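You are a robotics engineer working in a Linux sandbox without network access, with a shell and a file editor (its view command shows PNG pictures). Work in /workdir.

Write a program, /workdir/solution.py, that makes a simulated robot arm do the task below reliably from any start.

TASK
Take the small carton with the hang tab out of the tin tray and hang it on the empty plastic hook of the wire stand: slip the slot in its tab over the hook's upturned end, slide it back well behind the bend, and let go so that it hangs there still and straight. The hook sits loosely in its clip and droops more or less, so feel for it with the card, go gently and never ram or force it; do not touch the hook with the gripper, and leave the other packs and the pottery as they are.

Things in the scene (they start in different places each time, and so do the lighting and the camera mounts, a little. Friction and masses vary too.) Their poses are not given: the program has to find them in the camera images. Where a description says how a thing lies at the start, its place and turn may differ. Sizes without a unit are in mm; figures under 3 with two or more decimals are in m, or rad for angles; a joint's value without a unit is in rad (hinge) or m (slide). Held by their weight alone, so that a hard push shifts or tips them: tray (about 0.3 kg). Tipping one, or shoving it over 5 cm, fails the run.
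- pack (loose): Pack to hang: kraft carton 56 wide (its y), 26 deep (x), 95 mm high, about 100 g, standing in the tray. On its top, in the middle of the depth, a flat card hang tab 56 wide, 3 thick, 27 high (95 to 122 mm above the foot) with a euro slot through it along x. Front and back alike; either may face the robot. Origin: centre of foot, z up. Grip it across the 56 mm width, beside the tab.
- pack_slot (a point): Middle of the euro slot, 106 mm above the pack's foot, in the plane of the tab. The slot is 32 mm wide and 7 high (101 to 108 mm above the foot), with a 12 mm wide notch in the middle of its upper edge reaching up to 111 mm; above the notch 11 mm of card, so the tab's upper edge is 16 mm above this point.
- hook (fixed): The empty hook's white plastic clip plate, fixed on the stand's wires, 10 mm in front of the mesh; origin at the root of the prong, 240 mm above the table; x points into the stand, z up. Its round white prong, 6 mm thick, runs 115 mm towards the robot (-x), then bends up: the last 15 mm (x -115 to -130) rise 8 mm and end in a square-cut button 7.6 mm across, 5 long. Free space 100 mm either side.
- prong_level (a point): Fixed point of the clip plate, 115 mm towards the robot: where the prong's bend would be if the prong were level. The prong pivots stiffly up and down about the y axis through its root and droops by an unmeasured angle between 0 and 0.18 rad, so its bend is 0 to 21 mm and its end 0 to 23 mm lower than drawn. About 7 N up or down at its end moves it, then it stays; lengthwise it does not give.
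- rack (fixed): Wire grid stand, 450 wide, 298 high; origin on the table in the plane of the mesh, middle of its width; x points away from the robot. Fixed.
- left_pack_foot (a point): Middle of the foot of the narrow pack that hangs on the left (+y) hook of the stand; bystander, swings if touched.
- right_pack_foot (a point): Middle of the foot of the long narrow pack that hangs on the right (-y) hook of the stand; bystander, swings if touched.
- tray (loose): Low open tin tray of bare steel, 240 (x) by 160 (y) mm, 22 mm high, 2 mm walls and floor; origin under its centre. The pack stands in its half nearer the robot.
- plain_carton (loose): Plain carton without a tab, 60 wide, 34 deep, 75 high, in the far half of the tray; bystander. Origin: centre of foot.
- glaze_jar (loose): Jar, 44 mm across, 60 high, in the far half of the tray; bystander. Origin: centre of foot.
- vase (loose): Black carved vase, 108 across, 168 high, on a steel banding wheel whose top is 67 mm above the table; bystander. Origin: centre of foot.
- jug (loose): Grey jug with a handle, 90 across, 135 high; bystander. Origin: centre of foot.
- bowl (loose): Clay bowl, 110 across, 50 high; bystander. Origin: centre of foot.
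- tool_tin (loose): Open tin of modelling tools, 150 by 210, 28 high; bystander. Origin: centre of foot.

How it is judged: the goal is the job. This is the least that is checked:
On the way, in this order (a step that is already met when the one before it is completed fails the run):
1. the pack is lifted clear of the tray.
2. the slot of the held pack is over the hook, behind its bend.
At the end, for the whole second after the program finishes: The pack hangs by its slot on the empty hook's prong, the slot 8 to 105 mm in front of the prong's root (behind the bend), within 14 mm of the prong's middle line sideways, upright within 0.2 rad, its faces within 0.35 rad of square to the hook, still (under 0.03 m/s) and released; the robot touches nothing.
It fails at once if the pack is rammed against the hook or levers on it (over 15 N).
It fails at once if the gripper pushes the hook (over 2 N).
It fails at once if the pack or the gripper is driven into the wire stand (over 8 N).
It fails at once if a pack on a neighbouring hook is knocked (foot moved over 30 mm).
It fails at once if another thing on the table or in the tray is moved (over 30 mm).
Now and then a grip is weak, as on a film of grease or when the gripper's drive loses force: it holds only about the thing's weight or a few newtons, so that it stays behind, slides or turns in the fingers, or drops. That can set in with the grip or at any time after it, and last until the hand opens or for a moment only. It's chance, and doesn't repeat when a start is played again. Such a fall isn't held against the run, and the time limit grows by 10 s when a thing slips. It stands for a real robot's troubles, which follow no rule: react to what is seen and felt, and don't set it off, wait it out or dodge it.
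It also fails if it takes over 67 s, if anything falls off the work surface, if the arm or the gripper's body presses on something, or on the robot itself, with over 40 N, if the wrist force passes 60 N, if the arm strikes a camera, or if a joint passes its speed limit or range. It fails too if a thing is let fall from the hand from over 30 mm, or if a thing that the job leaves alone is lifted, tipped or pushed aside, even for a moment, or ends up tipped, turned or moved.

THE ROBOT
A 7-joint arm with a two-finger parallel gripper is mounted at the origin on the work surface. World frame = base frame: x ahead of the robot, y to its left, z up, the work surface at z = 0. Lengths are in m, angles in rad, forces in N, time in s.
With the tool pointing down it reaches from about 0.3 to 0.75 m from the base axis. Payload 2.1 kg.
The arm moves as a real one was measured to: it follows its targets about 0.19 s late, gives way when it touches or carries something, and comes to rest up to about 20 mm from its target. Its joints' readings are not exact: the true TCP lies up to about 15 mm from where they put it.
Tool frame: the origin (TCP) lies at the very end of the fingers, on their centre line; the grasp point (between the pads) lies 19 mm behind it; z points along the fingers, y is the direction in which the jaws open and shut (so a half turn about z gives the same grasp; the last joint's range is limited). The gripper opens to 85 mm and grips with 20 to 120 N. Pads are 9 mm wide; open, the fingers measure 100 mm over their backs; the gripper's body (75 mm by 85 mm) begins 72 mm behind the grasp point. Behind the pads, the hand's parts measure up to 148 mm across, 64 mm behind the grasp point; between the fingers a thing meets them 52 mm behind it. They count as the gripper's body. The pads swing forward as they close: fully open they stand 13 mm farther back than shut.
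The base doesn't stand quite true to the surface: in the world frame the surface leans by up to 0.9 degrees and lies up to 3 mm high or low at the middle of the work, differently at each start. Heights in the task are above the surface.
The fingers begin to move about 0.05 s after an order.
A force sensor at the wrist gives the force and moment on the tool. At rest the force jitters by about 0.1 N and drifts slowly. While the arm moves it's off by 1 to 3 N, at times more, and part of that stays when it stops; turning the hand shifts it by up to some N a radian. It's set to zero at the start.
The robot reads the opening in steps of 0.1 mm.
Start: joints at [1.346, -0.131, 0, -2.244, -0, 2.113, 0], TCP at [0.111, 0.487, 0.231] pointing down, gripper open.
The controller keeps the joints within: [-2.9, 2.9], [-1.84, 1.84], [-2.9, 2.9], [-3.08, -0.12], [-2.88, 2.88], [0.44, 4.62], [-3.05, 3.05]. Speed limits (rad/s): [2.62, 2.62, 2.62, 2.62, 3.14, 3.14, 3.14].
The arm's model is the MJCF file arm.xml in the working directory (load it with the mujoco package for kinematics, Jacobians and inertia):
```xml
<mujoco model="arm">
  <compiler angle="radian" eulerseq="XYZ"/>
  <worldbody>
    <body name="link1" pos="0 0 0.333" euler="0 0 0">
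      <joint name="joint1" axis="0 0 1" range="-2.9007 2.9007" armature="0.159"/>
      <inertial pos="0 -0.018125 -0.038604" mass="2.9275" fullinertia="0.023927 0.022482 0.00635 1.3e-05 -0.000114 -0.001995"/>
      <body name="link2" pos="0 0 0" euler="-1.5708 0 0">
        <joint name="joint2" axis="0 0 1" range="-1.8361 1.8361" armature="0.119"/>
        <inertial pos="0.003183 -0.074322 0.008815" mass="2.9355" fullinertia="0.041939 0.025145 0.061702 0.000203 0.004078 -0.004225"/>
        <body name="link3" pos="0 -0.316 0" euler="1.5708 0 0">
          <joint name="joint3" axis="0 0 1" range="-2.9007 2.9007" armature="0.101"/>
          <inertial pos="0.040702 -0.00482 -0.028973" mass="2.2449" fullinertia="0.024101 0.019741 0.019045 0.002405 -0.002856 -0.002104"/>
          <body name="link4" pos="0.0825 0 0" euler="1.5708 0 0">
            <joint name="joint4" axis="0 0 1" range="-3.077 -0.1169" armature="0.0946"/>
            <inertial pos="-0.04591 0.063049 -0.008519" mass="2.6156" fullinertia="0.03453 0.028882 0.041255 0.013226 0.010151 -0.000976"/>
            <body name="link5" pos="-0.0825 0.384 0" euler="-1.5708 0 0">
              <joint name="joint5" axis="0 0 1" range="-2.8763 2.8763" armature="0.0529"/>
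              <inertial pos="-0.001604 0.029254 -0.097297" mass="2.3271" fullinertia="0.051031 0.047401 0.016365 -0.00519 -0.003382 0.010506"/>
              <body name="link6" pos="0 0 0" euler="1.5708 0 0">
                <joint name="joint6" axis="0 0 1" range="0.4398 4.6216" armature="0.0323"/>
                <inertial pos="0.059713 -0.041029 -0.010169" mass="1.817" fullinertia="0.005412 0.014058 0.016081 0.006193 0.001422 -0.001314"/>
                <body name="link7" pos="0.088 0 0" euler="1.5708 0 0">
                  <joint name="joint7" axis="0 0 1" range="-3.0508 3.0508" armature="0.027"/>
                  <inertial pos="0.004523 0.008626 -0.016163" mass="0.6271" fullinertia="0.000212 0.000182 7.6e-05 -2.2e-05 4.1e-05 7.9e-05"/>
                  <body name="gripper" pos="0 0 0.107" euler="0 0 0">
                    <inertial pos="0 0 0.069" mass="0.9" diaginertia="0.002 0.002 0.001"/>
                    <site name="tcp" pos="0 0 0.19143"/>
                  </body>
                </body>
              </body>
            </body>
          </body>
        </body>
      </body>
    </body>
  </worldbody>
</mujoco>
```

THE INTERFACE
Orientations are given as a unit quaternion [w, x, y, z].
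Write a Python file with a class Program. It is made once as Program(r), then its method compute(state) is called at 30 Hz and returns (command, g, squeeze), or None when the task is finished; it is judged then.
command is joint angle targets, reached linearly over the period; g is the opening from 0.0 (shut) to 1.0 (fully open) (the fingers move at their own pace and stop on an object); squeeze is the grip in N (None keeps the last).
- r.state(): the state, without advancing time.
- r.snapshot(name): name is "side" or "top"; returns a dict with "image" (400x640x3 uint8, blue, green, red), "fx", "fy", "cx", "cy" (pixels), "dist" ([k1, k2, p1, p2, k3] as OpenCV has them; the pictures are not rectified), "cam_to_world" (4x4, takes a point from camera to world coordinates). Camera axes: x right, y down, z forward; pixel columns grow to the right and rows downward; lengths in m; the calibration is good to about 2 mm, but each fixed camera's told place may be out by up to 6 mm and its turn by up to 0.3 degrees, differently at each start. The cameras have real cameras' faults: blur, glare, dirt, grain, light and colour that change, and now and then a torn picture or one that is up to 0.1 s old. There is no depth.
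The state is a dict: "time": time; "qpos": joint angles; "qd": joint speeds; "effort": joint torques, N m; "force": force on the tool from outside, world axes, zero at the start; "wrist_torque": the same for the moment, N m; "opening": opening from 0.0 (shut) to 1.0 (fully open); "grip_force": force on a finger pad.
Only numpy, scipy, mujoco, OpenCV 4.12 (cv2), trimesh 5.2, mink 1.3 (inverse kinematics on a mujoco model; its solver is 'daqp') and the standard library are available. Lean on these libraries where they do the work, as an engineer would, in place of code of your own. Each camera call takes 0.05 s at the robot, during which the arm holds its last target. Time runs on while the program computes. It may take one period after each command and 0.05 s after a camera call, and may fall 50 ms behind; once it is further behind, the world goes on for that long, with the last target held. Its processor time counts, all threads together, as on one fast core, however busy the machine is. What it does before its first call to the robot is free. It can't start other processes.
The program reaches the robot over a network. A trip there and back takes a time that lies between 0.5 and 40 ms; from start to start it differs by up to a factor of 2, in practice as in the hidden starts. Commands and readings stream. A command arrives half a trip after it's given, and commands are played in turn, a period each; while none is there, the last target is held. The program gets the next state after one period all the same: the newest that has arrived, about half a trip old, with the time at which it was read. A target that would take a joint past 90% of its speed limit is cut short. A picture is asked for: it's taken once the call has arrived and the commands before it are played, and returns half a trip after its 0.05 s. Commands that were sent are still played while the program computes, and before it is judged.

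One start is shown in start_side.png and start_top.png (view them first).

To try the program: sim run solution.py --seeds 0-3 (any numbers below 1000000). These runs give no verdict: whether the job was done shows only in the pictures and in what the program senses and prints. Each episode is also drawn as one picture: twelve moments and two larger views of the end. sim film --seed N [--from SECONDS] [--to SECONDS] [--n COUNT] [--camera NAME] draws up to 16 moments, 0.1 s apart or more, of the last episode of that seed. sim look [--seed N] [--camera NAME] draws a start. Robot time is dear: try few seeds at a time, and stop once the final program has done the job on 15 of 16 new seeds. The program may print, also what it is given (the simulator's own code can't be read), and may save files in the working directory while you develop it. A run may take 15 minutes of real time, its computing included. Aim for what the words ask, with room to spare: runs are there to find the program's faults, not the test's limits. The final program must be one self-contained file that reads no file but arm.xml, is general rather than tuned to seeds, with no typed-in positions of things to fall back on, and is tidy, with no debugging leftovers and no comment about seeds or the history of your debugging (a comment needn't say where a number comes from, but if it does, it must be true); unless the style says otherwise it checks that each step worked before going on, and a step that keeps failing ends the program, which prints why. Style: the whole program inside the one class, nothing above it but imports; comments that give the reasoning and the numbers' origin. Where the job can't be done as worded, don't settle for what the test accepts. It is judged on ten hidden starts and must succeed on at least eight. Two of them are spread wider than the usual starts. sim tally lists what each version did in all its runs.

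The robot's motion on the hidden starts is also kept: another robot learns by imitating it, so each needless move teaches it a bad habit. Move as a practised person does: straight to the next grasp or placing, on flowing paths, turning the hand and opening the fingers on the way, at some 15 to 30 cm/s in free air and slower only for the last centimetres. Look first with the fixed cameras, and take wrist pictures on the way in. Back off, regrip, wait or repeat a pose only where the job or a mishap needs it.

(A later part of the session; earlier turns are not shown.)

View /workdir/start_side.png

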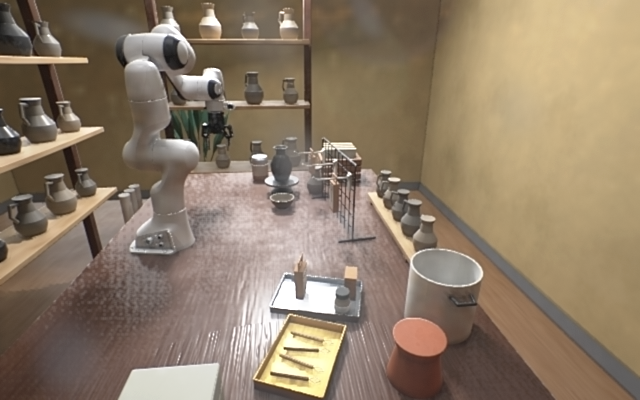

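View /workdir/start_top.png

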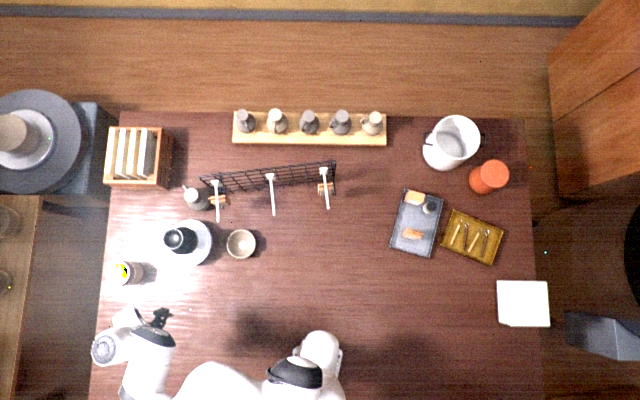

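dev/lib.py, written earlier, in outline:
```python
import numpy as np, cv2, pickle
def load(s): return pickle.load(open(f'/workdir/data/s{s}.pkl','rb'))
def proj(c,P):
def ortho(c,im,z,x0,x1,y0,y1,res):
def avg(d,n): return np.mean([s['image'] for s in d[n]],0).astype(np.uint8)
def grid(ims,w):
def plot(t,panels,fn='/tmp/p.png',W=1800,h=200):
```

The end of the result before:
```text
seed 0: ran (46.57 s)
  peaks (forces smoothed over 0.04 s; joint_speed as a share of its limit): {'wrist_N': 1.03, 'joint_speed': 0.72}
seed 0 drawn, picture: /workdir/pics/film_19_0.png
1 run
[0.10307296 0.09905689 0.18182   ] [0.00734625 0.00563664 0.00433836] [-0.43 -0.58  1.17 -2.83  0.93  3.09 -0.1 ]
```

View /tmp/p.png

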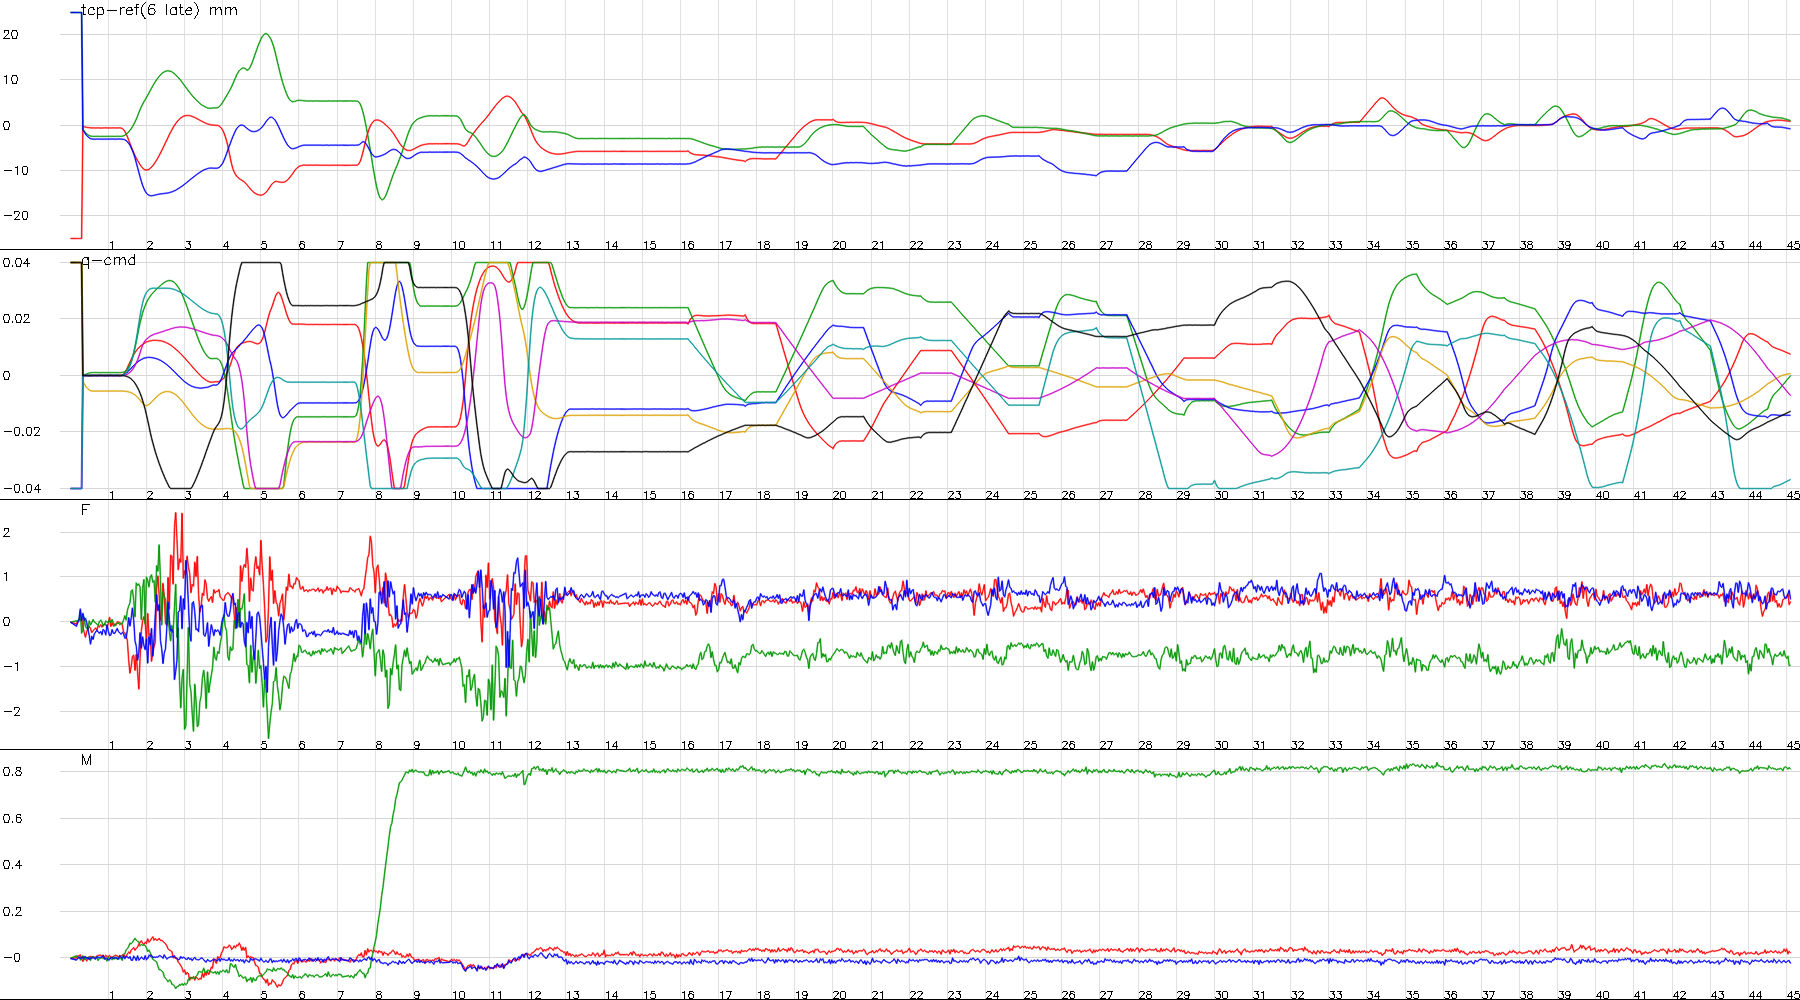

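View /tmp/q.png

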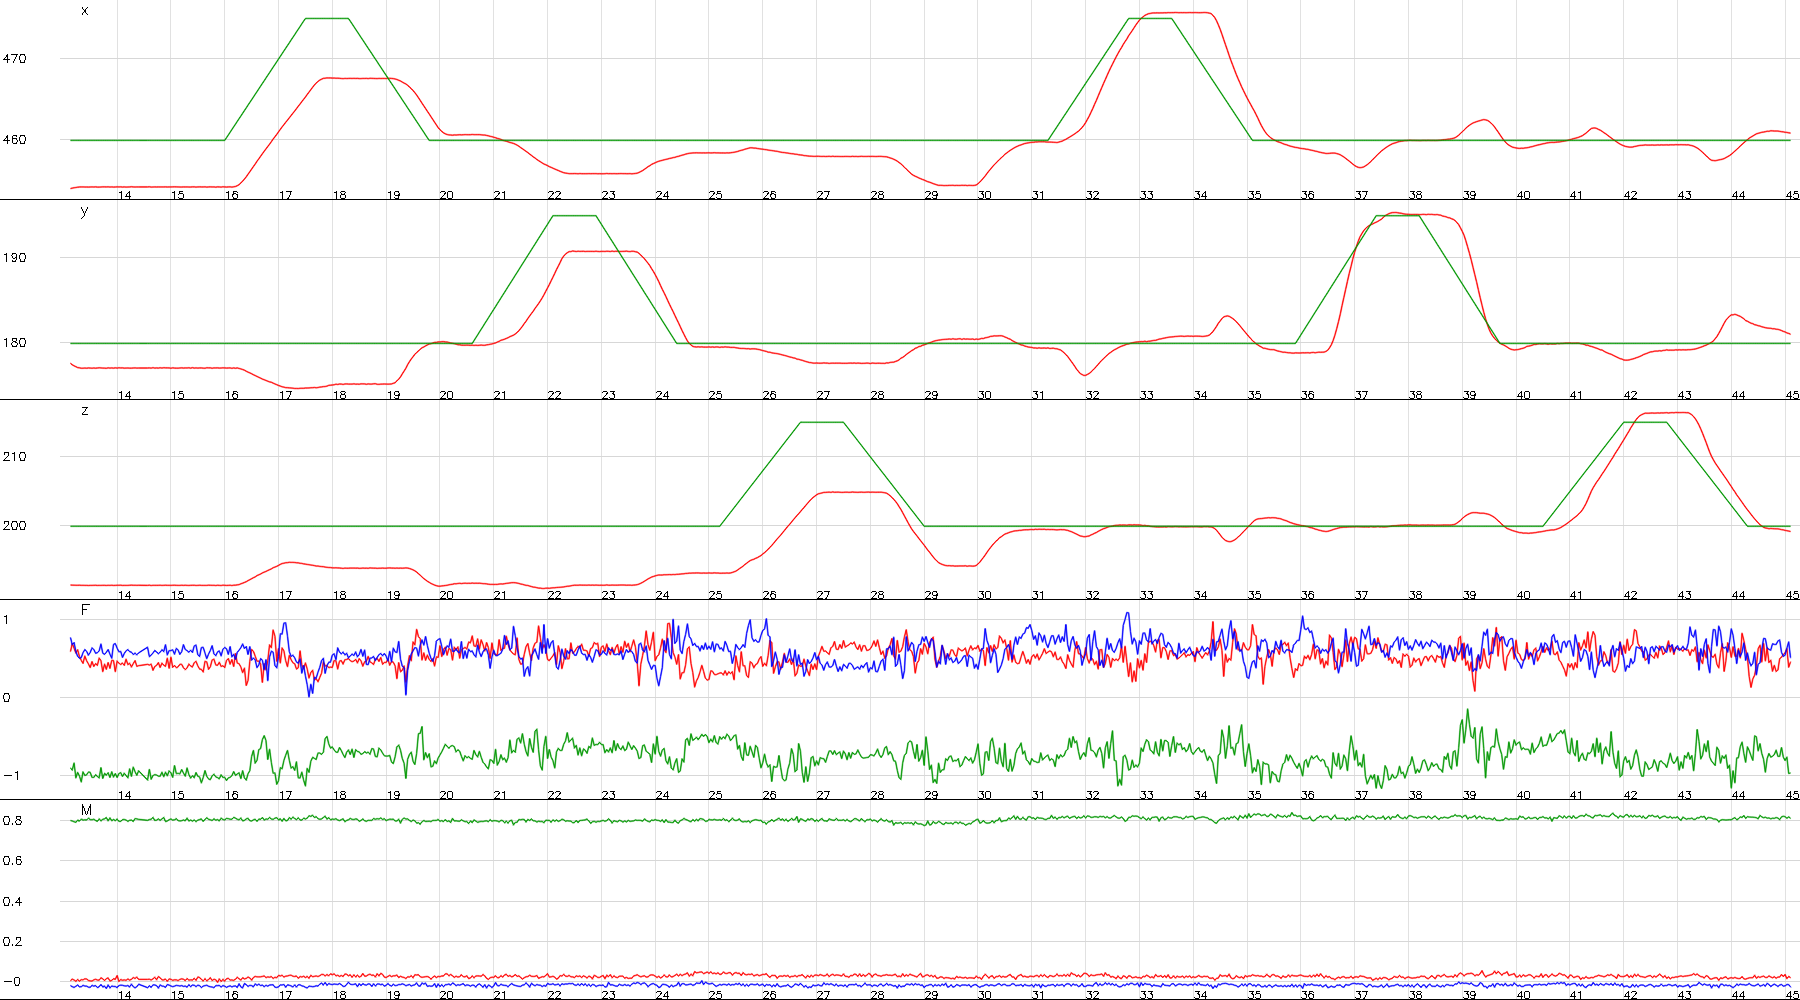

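```bash
cd /workdir/dev; cat > ident.py <<'E'
from lib import *
import mujoco
from scipy.optimize import least_squares
np.set_printoptions(precision=3,suppress=True,linewidth=150)
L,P=logs('e1');t=L['time'];m=mujoco.MjModel.from_xml_path('../arm.xml');d=mujoco.MjData(m)
G=[];Js=[];Ms=[]
for q,v in zip(L['qpos'],L['qd']):
    d.qpos[:]=q;d.qvel[:]=v;mujoco.mj_forward(m,d);G.append(d.qfrc_bias.copy());J=np.zeros((6,7));mujoco.mj_jac(m,d,J[:3],J[3:],d.xpos[-1],m.nbody-1);Js.append(J)
G=np.array(G);Js=np.array(Js);tau=L['effort']-G
print(np.unique(np.round(np.diff(t),3),return_counts=True))
plot(t,[(f'tau{j+1}, qd*10',np.c_[tau[:,j].clip(-3,3),(L['qd'][:,j]*10).clip(-1,1)]) for j in range(7)],h=150)
for lag in (1,1.5,2,2.5,3,4):
  c=np.array([np.interp(np.arange(len(t))-lag,np.arange(len(t)),L['cmd'][:,j]) for j in range(7)]).T
  e=c-L['qpos'];v=L['qd']
  def cols(e):
    A=np.zeros((len(t),7,9));A[:,range(7),range(7)]=e;x=np.einsum('nij,nj->ni',Js,e)
    A[:,:,7]=np.einsum('nij,ni->nj',Js[:,:3],x[:,:3]);A[:,:,8]=np.einsum('nij,ni->nj',Js[:,3:],x[:,3:]);return A
  A=np.concatenate([cols(e),cols(-v),np.tile(np.eye(7),(len(t),1,1))],2)[10:].reshape(-1,25);b=tau[10:].ravel()
  x=np.linalg.lstsq(A,b,rcond=None)[0];print(lag,(A@x-b).reshape(-1,7).std(0),'\n',x[:9],x[9:18],x[18:])
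E
python ident.py
python - <<'E'
from lib import *
L,P=logs('e1')
cv2.imwrite('/tmp/a.png',grid([p[n]['image'] for n in('top','side') for p in P[1:4]],3))
E
```

View /tmp/p.png

View /tmp/a.png

```text
(array([0.033, 0.158, 0.167]), array([1333,    1,    3]))
1 [0.253 0.223 0.288 0.318 0.211 0.158 0.114] 
 [ 35.008  23.956  37.711  27.652  30.097  22.879  11.449 229.327   5.804] [ 6.781  6.206  7.479  8.043  4.908  4.026  2.243 35.449  1.215] [-0.037 -0.345 -0.189  0.31  -0.01   0.254  0.02 ]
1.5 [0.215 0.2   0.243 0.277 0.17  0.129 0.092] 
 [ 36.628  25.098  40.99   28.964  31.842  23.606  11.422 262.453   7.464] [ 6.729  6.415  7.515  8.272  4.854  3.821  2.097 37.201  1.395] [-0.048 -0.26  -0.163  0.184 -0.004  0.198  0.019]
2 [0.173 0.177 0.192 0.236 0.125 0.098 0.071] 
 [ 38.035  26.223  44.159  29.538  33.311  24.209  11.135 302.825   9.451] [ 6.609  6.622  7.414  8.326  4.699  3.563  1.906 39.053  1.565] [-0.062 -0.16  -0.133  0.039  0.001  0.13   0.017]
2.5 [0.134 0.161 0.147 0.208 0.086 0.071 0.055] 
 [ 39.027  27.269  46.556  29.359  34.256  24.615  10.678 341.732  11.345] [ 6.341  6.738  7.066  8.143  4.375  3.238  1.683 39.432  1.654] [-0.075 -0.065 -0.105 -0.094  0.006  0.066  0.015]
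3 [0.097 0.155 0.109 0.198 0.05  0.049 0.045] 
 [ 39.781  28.243  48.502  28.119  34.849  24.896  10.026 384.248  13.369] [ 6.019  6.815  6.561  7.753  3.969  2.879  1.443 39.064  1.687] [-0.089  0.036 -0.076 -0.232  0.011 -0.002  0.014]
4 [0.104 0.184 0.14  0.247 0.06  0.051 0.055] 
 [ 40.432  29.586  50.053  23.803  34.968  25.081   8.772 447.898  16.363] [ 5.089  6.553  5.064  6.522  2.9    2.078  0.997 32.372  1.448] [-0.109  0.184 -0.034 -0.416  0.018 -0.102  0.011]
```

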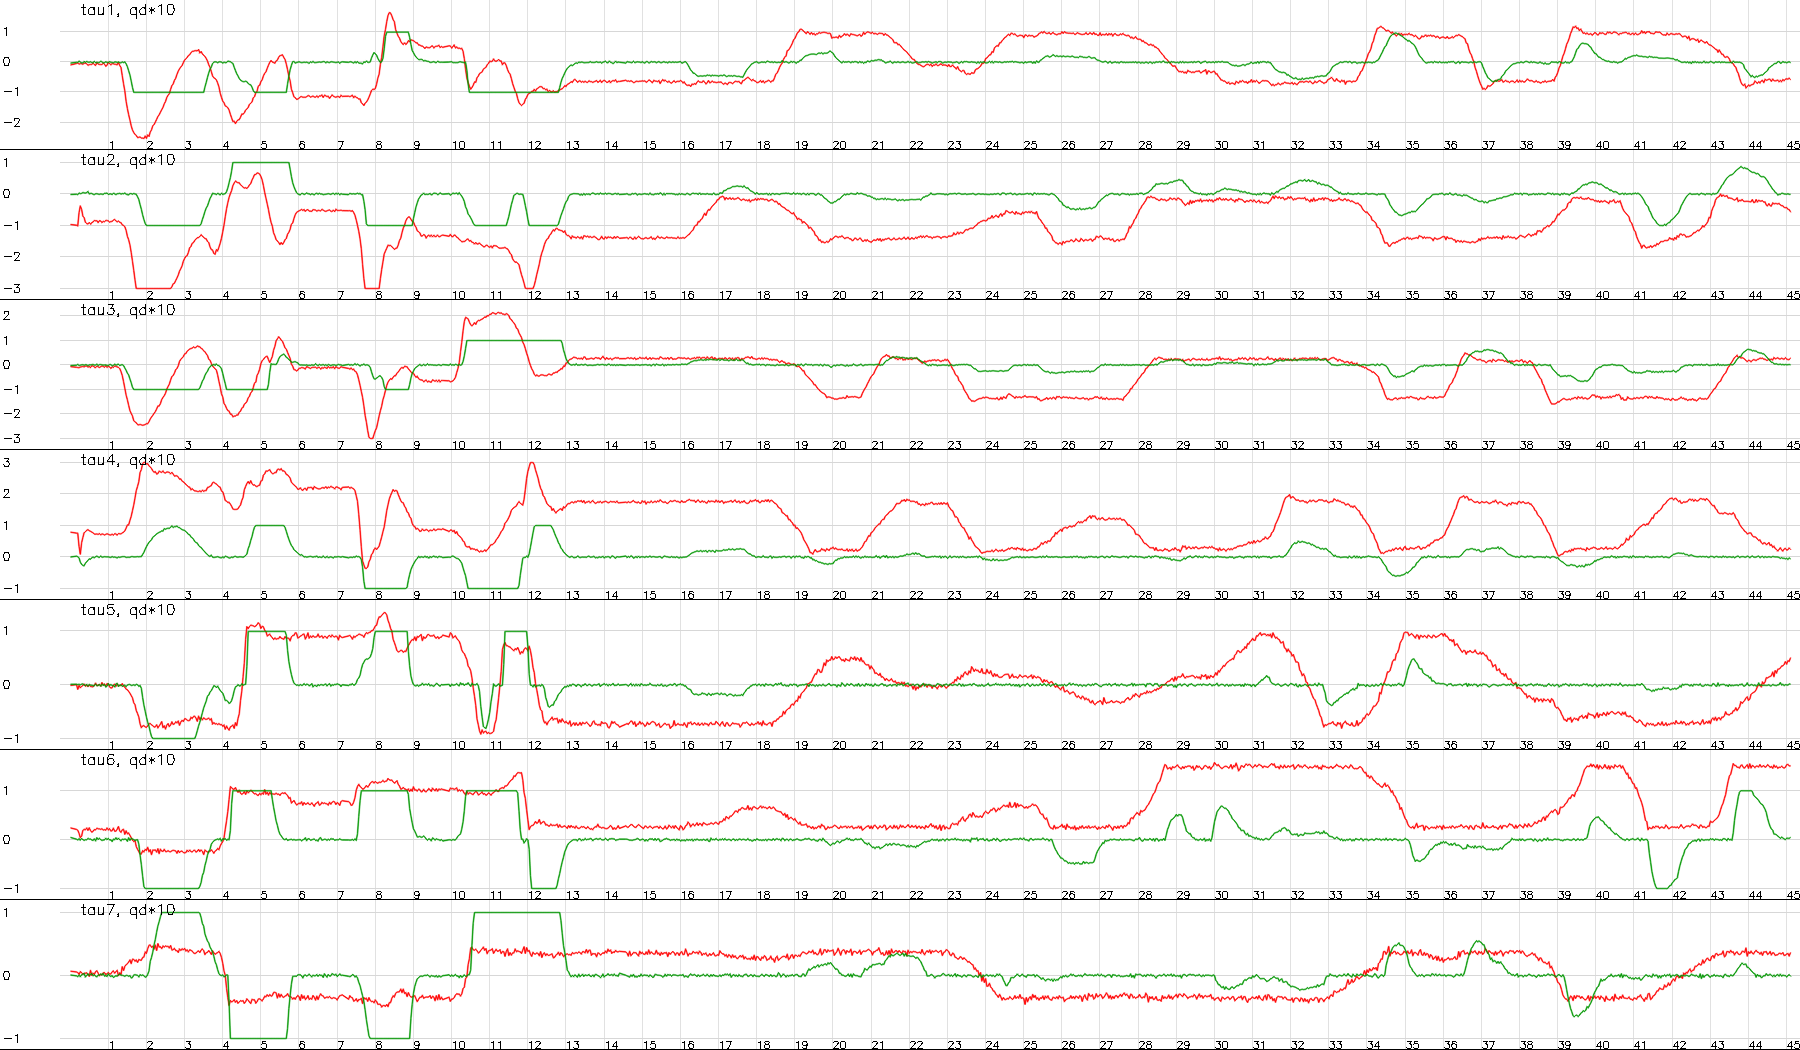

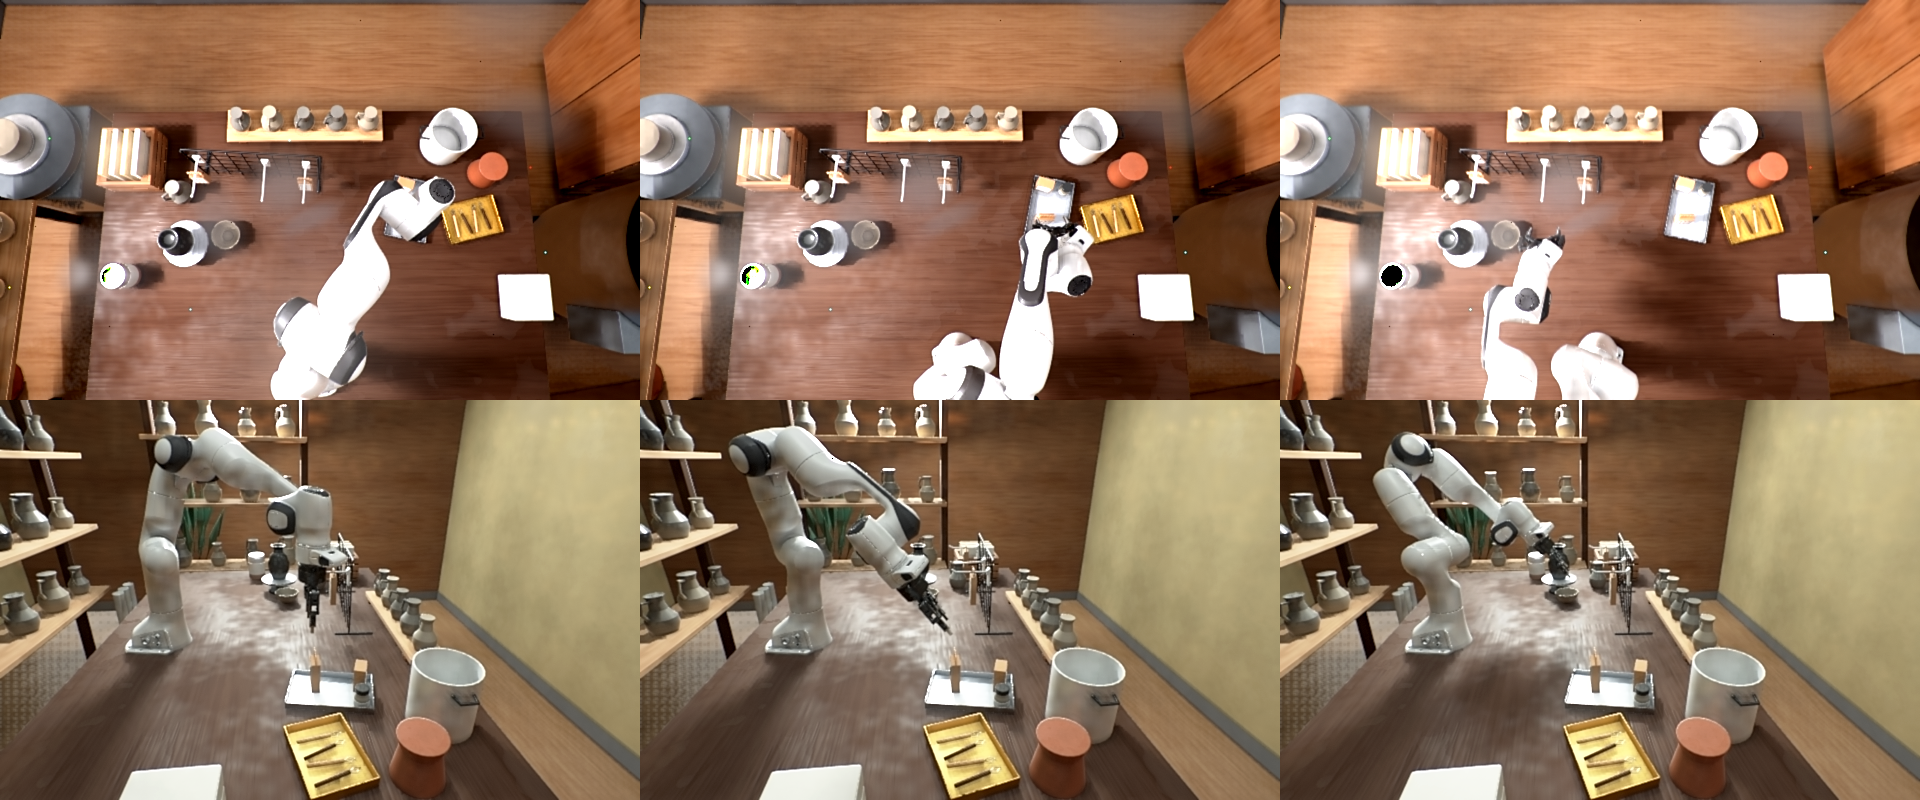

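```bash
cd /workdir/dev; cat > mysim.py <<'E'
import numpy as np, mujoco
KQ=np.array([40,30,50,25,35,25,10.]);KX=np.array([400]*3+[15]*3,float);DQ=np.array([4,6,5,5,3,2,1.]);DX=np.array([37]*3+[2]*3,float)
FR=np.array([.8,.65,.8,.75,.8,.62,.37])
class Sim:
    def __init__(s,q0,delay=.075,fr=1.,extra=.25,xml=None):
        s.m=mujoco.MjModel.from_xml_string(xml or open('/workdir/arm.xml').read());m=s.m;m.opt.timestep=1/600;m.opt.noslip_iterations=3
        m.dof_frictionloss[:7]=FR*fr;m.dof_solimp[:7]=[.999,.9999,.001,.5,2];m.dof_solref[:7]=[.004,1];m.opt.integrator=3;m.dof_damping[:7]=.05
        s.d=mujoco.MjData(m);s.d.qpos[:7]=q0;s.T=[-1,0];s.C=[q0,q0];s.delay=delay;s.extra=extra;s.b=m.body('gripper').id;mujoco.mj_forward(m,s.d)
    def step(s,c):
        m,d=s.m,s.d;s.T.append(d.time+1/30);s.C.append(np.array(c));T=s.T[-12:];C=np.array(s.C[-12:]);J=np.zeros((6,m.nv))
        for i in range(20):
            mujoco.mj_step1(m,d);mujoco.mj_jac(m,d,J[:3],J[3:],d.xpos[s.b],s.b);j=J[:,:7]
            c=np.array([np.interp(d.time-s.delay,T,C[:,k]) for k in range(7)]);e=c-d.qpos[:7];v=d.qvel[:7]
            d.qfrc_applied[:7]=KQ*e+j.T@(KX*(j@e)-DX*(j@v))-DQ*v+d.qfrc_bias[:7]+j[2]*(-s.extra)
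            mujoco.mj_step2(m,d)
        return d.qpos[:7].copy(),d.qvel[:7].copy()
if __name__=='__main__':
    from lib import *
    L,P=logs('e1')
    for dl in(.03,.05,.075,.1):
        S=Sim(L['qpos'][0],dl);Q=np.array([S.step(c)[0] for c in L['cmd']]);e=Q[:-1]-L['qpos'][1:]
        print(dl,np.round(e[30:400].std(0),4),np.round(e[400:].std(0),4),np.round(e[400:].mean(0),4))
E
python mysim.py
```

```text
0.03 [0.0195 0.0212 0.0358 0.016  0.0156 0.0187 0.0287] [0.0019 0.0022 0.0016 0.001  0.0009 0.0019 0.0011] [ 0.0026 -0.0063 -0.0032  0.005   0.0032  0.0116 -0.0021]
0.05 [0.0147 0.0167 0.0255 0.0126 0.0109 0.014  0.0204] [0.0015 0.0017 0.0012 0.0008 0.0008 0.0014 0.0009] [ 0.0026 -0.0063 -0.0032  0.005   0.0032  0.0116 -0.0021]
0.075 [0.0089 0.0113 0.0128 0.0086 0.0051 0.0085 0.01  ] [0.0009 0.0011 0.0007 0.0005 0.0007 0.0008 0.0006] [ 0.0026 -0.0063 -0.0032  0.005   0.0032  0.0116 -0.0021]
0.1 [0.0043 0.0072 0.0046 0.006  0.0024 0.0055 0.0021] [0.0005 0.0008 0.0004 0.0003 0.0006 0.0004 0.0005] [ 0.0026 -0.0063 -0.0032  0.0049  0.0033  0.0117 -0.0022]
```

```bash
cd /workdir/dev; cat > ident2.py <<'E'
from lib import *
from mysim import *
import sys
from scipy.signal import savgol_filter as sg
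np.set_printoptions(precision=2,suppress=True,linewidth=170)
for name in sys.argv[1:]:
  L,P=logs(name);t=L['time'];m=mujoco.MjModel.from_xml_path('../arm.xml');d=mujoco.MjData(m);m.opt.gravity[:]=0
  v=L['qd'];a=sg(v,5,2,1,1/30,axis=0);n=len(t);best=None
  pre=[]
  for i in range(n):
    d.qpos[:]=L['qpos'][i];d.qvel[:]=v[i];d.qacc[:]=a[i];mujoco.mj_inverse(m,d);J=np.zeros((6,7));mujoco.mj_jac(m,d,J[:3],J[3:],d.xpos[-1],m.nbody-1)
    pre.append((J,d.xmat[-1].reshape(3,3).copy(),d.qfrc_inverse-d.qfrc_constraint*0))
  for lag in np.arange(2.6,4.8,.2):
    c=np.array([np.interp(t-lag/30,t,L['cmd'][:,j]) for j in range(7)]).T;e=c-L['qpos'];A=[];B=[]
    for i in range(10,n):
      J,R,inv=pre[i];tau=KQ*e[i]+J.T@(KX*(J@e[i])-DX*(J@v[i]))-DQ*v[i]-inv
      X=np.c_[np.diag(np.sign(v[i])),np.diag(v[i]),J[2],J[3:].T@np.cross(R.T,[0,0,1]).T,np.eye(7)*.3]
      k=(abs(v[i])>.015);A.append(X[k]);B.append(tau[k])
    A=np.vstack(A);B=np.concatenate(B);x=np.linalg.solve(A.T@A+.3*np.eye(25),A.T@B);r=(A@x-B).std()
    if best is None or r<best[0]:best=(r,lag,x)
  r,lag,x=best;print(name,round(r,3),round(lag,1),'f',x[:7],'visc',x[7:14],'load',x[14:18],'c',x[18:]*.3)
E
python ident2.py e1
```

```text
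e1 0.082 3.4 f [0.82 0.67 0.79 0.78 0.82 0.62 0.37] visc [1.43 1.71 1.18 1.36 0.57 0.51 0.32] load [ 3.6   0.01 -0.04  0.4 ] c [ 0.15  0.03  0.14  0.01  0.07  0.15 -0.04]
```

```bash
cd /workdir/dev; cat > tune.py <<'E'
from lib import *
from mysim import *
import os;os.chdir('/workdir')
exec(open('dev/base.txt').read())
VIS=np.array([1.4,1.6,1.2,1.35,.57,.5,.3])
class R:
    def state(s): return dict(qpos=np.array([-.4,0,0,-2.5,0,2.9,-.4]))
class P(Base):
    name='x'
    def run(s):
        yield from s.move([.49,-.3,.1],s.ori(0,.5),2)
        yield from s.move([.5,.18,.2],s.ori(0,.4),2.5)
        yield from s.wait(.5)
        for dp,T in (([.02,0,0],1.3),([0,0,.006],1),([0,.003,0],.5),([.015,0,-.008],1.5),([0,-.004,0],1),([.05,0,0],1.5)):
            yield from s.move(s.p+dp,s.R,T,lin=True)
        yield from s.wait(1.5)
def trial(par,fr,load,dl,show=False):
    gain,lam,v0,ki,kp=par
    s=P(R());xml=open('arm.xml').read();S=Sim(s.q,dl,fr,0);S.m.dof_damping[:7]=VIS;rng=np.random.default_rng(int(load*100)%1000)
    q=s.q.copy();H=[q]*6;b=np.zeros(7);vp=b*0;out=[];M=np.zeros((7,7));bias=rng.normal(0,.12,7)*FR/.8
    for _ in s.gen:
        s.ik();v=(s.q-H[-1])*30;a=(v-vp)*30;vp=v;e=.6*H[-3]+.4*H[-4]-q;pe=s.fk(q)[0]-s.fk(q+e)[0];H.append(s.q.copy())
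        s.fk(s.q);mujoco.mj_crb(s.m,s.d) if not hasattr(mujoco,'mj_makeM') else mujoco.mj_makeM(s.m,s.d);Ma=np.zeros(7);mujoco.mj_mulM(s.m,s.d,Ma,np.clip(a,-5,5));J=np.zeros((6,7));mujoco.mj_jac(s.m,s.d,J[:3],J[3:],s.d.xpos[-1],s.m.nbody-1)
        K=np.diag(KQ)+J.T@(KX[:,None]*J);D=np.diag(DQ+VIS)+J.T@(DX[:,None]*J)
        b+=ki/30*K@e
        tau=Ma+D@v+gain*FR*np.clip((v+lam*e)/v0,-1,1)+b+bias+J[2]*load
        c=s.q+kp*e+np.linalg.solve(K,tau);q=S.step(c)[0]+rng.normal(0,1e-5,7);out.append(np.r_[pe*1e3,c-s.q])
    out=np.array(out)
    if show: plot(np.arange(len(out))/30,[('e',out[:,:3]),('c',out[:,3:].clip(-.05,.05))],h=300)
    return np.sqrt((out[145:,:3]**2).mean()),abs(out[145:,:3]).max()
cases=[(1,1,.08),(.8,-1,.09),(1.2,1.5,.075)]
if __name__=='__main__':
  from multiprocessing import Pool
  import itertools
  def f(p): return p,np.array([trial(p,*c) for c in cases])
  ps=[(0,0,1,2,0)]+list(itertools.product((.7,.9),(1,3,6),(.005,.012),(1.,2.5),(0,.4)))
  for p,r in sorted(Pool(4).map(f,ps),key=lambda x:x[1][:,0].mean()): print(p,np.round(r.T.ravel(),2))
E
OMP_NUM_THREADS=1 python tune.py | (head -14; tail -2)
```

```text
(0.9, 6, 0.005, 2.5, 0.4) [0.3  0.34 0.52 1.49 1.82 1.7 ]
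(0.9, 6, 0.005, 1.0, 0.4) [0.3  0.34 0.52 1.38 2.08 1.57]
(0.9, 3, 0.005, 1.0, 0.4) [0.33 0.34 0.52 1.44 2.09 1.58]
(0.9, 6, 0.012, 1.0, 0.4) [0.34 0.36 0.54 1.47 2.16 1.65]
(0.9, 3, 0.005, 2.5, 0.4) [0.34 0.37 0.55 1.58 2.01 1.73]
(0.9, 6, 0.012, 2.5, 0.4) [0.35 0.41 0.56 1.58 2.03 1.71]
(0.9, 1, 0.005, 2.5, 0.4) [0.37 0.42 0.59 1.58 2.09 1.79]
(0.9, 6, 0.005, 2.5, 0) [0.38 0.32 0.68 1.23 1.96 2.06]
(0.9, 1, 0.005, 1.0, 0.4) [0.41 0.4  0.57 1.49 2.19 1.59]
(0.9, 6, 0.005, 1.0, 0) [0.36 0.36 0.68 1.16 2.18 1.86]
(0.9, 3, 0.012, 2.5, 0.4) [0.39 0.43 0.58 1.63 2.03 1.74]
(0.9, 3, 0.012, 1.0, 0.4) [0.42 0.42 0.57 1.54 2.17 1.69]
(0.9, 3, 0.005, 1.0, 0) [0.4  0.36 0.68 1.28 2.19 1.76]
(0.9, 3, 0.005, 2.5, 0) [0.42 0.36 0.69 1.32 2.01 2.21]
```

```bash
cd /workdir/dev; sim film --seed 0 --from 6 --to 10 --n 2 --camera x; python - <<'E'
from lib import *
L,P=logs('e1')
import os;os.chdir('..');exec(open('dev/base.txt').read())
class R:
    def state(s): return dict(qpos=np.zeros(7))
class B(Base):
    def run(s): yield
b=B(R());o=[]
for n in('top','side'):
  for p in P[0:4]:
    x,Rm,_=b.fk(p['st']['qpos']);c=p[n];u,v=proj(c,x-.03*Rm[:,2]).astype(int);im=cv2.copyMakeBorder(c['image'],40,40,40,40,0)[v+5:v+75,u+5:u+75]
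    im=cv2.resize((255*(im/255.)**.6).astype(np.uint8),None,fx=7,fy=7,interpolation=cv2.INTER_CUBIC)
    for y in(-.046,.046):
      for z in(-.013,-.05):
        w=(proj(c,x+Rm@[0,y,z])-[u-35,v-35]+.5)*7;cv2.circle(im,tuple(w.astype(int)),3,(0,255,0),-1)
    o.append(im)
cv2.imwrite('/tmp/a.png',grid(o,4))
E
```

View /tmp/a.png

View /workdir/pics/film_19_0.png

```text
refused: cameras: side, top
```

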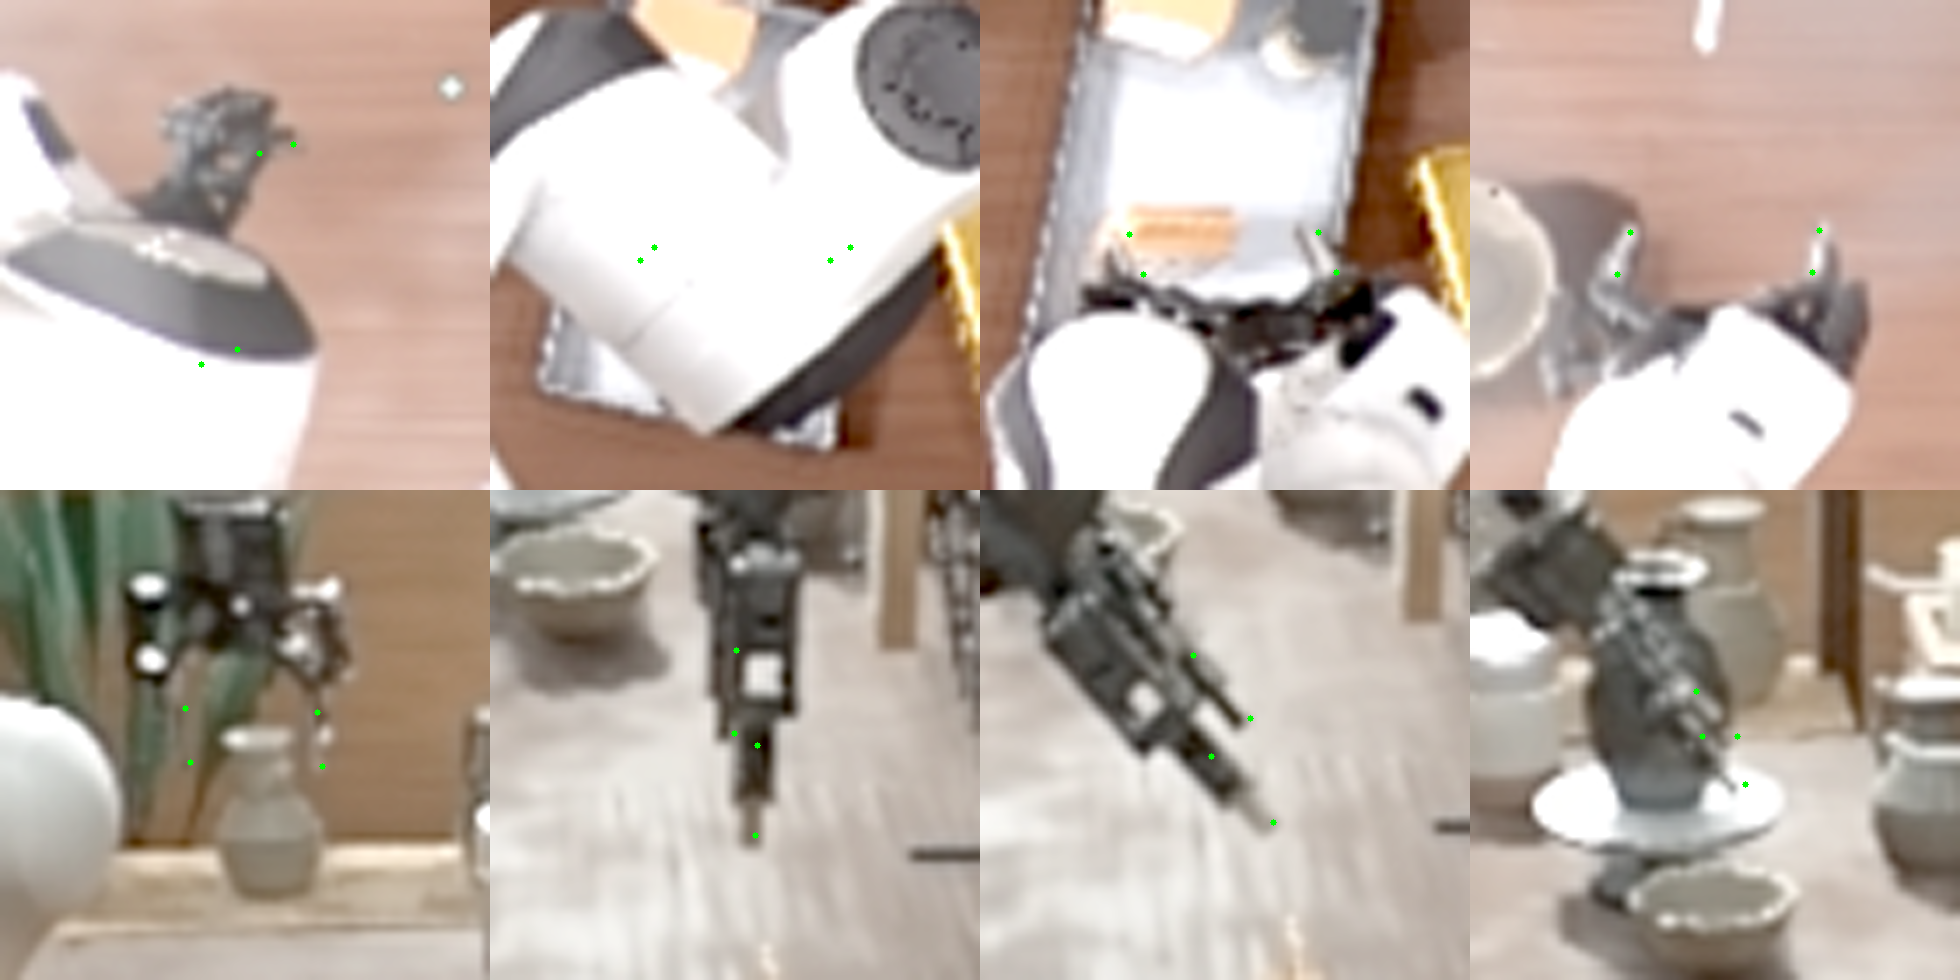

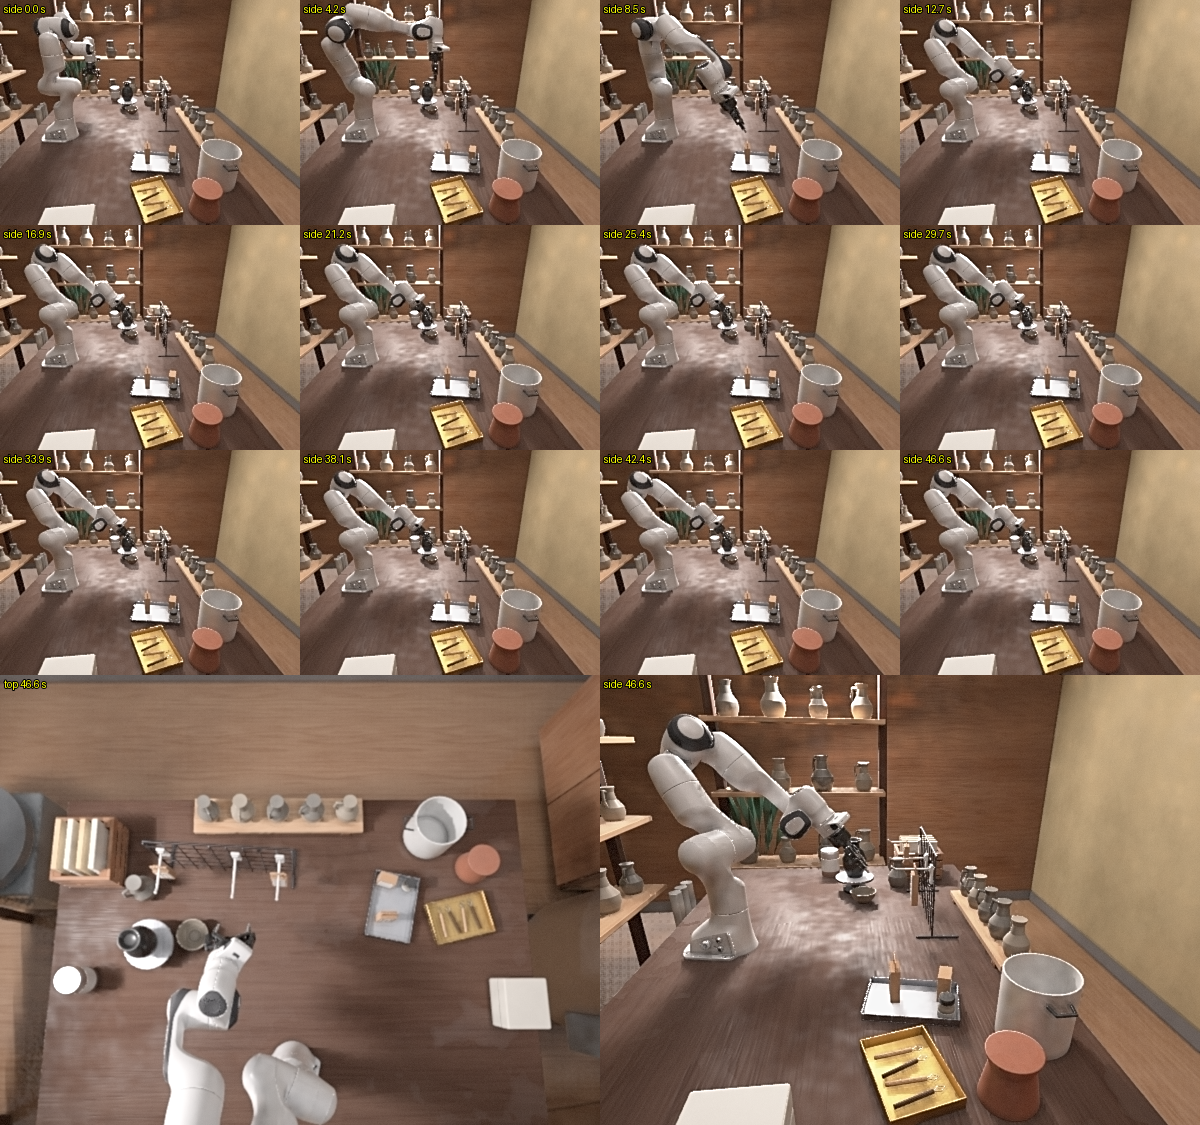

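```bash
cd /workdir/dev; python - <<'E'
from lib import *
o=[]
for s,(l,r) in {3:((1617,156),(1864,141)),8:((104,630),(352,624)),6:((1165,436),(1414,410))}.items():
    f=lambda u,v:np.array([.78-(v%241)*.0015,.45-(u%500)*.0015]);l=f(*l);r=f(*r)
    d=load(s);ey=(l-r)/np.linalg.norm(l-r);print(np.linalg.norm(l-r));ex=np.array([ey[1],-ey[0]]);c0=(l+r)/2+ex*.137
    Y,Z=np.meshgrid(np.arange(.3,-.3,-.001),np.arange(.35,-.05,-.001));P=np.dstack([c0+Y[...,None]*ey,Z])
    for n in('top','side'):
        im=cv2.remap(avg(d,n),proj(d[n][0],P).astype(np.float32),None,cv2.INTER_CUBIC);im=(255*(im/255)**.6).astype(np.uint8)
        for y in range(75,526,50): cv2.line(im,(y,0),(y,20),(0,255,0))
        o.append(im)
cv2.imwrite('/tmp/a.png',grid(o[::2]+o[1::2],3))
E
```

View /tmp/a.png

```text
0.3711825696338663
0.37210885504110225
0.375530624583402
```

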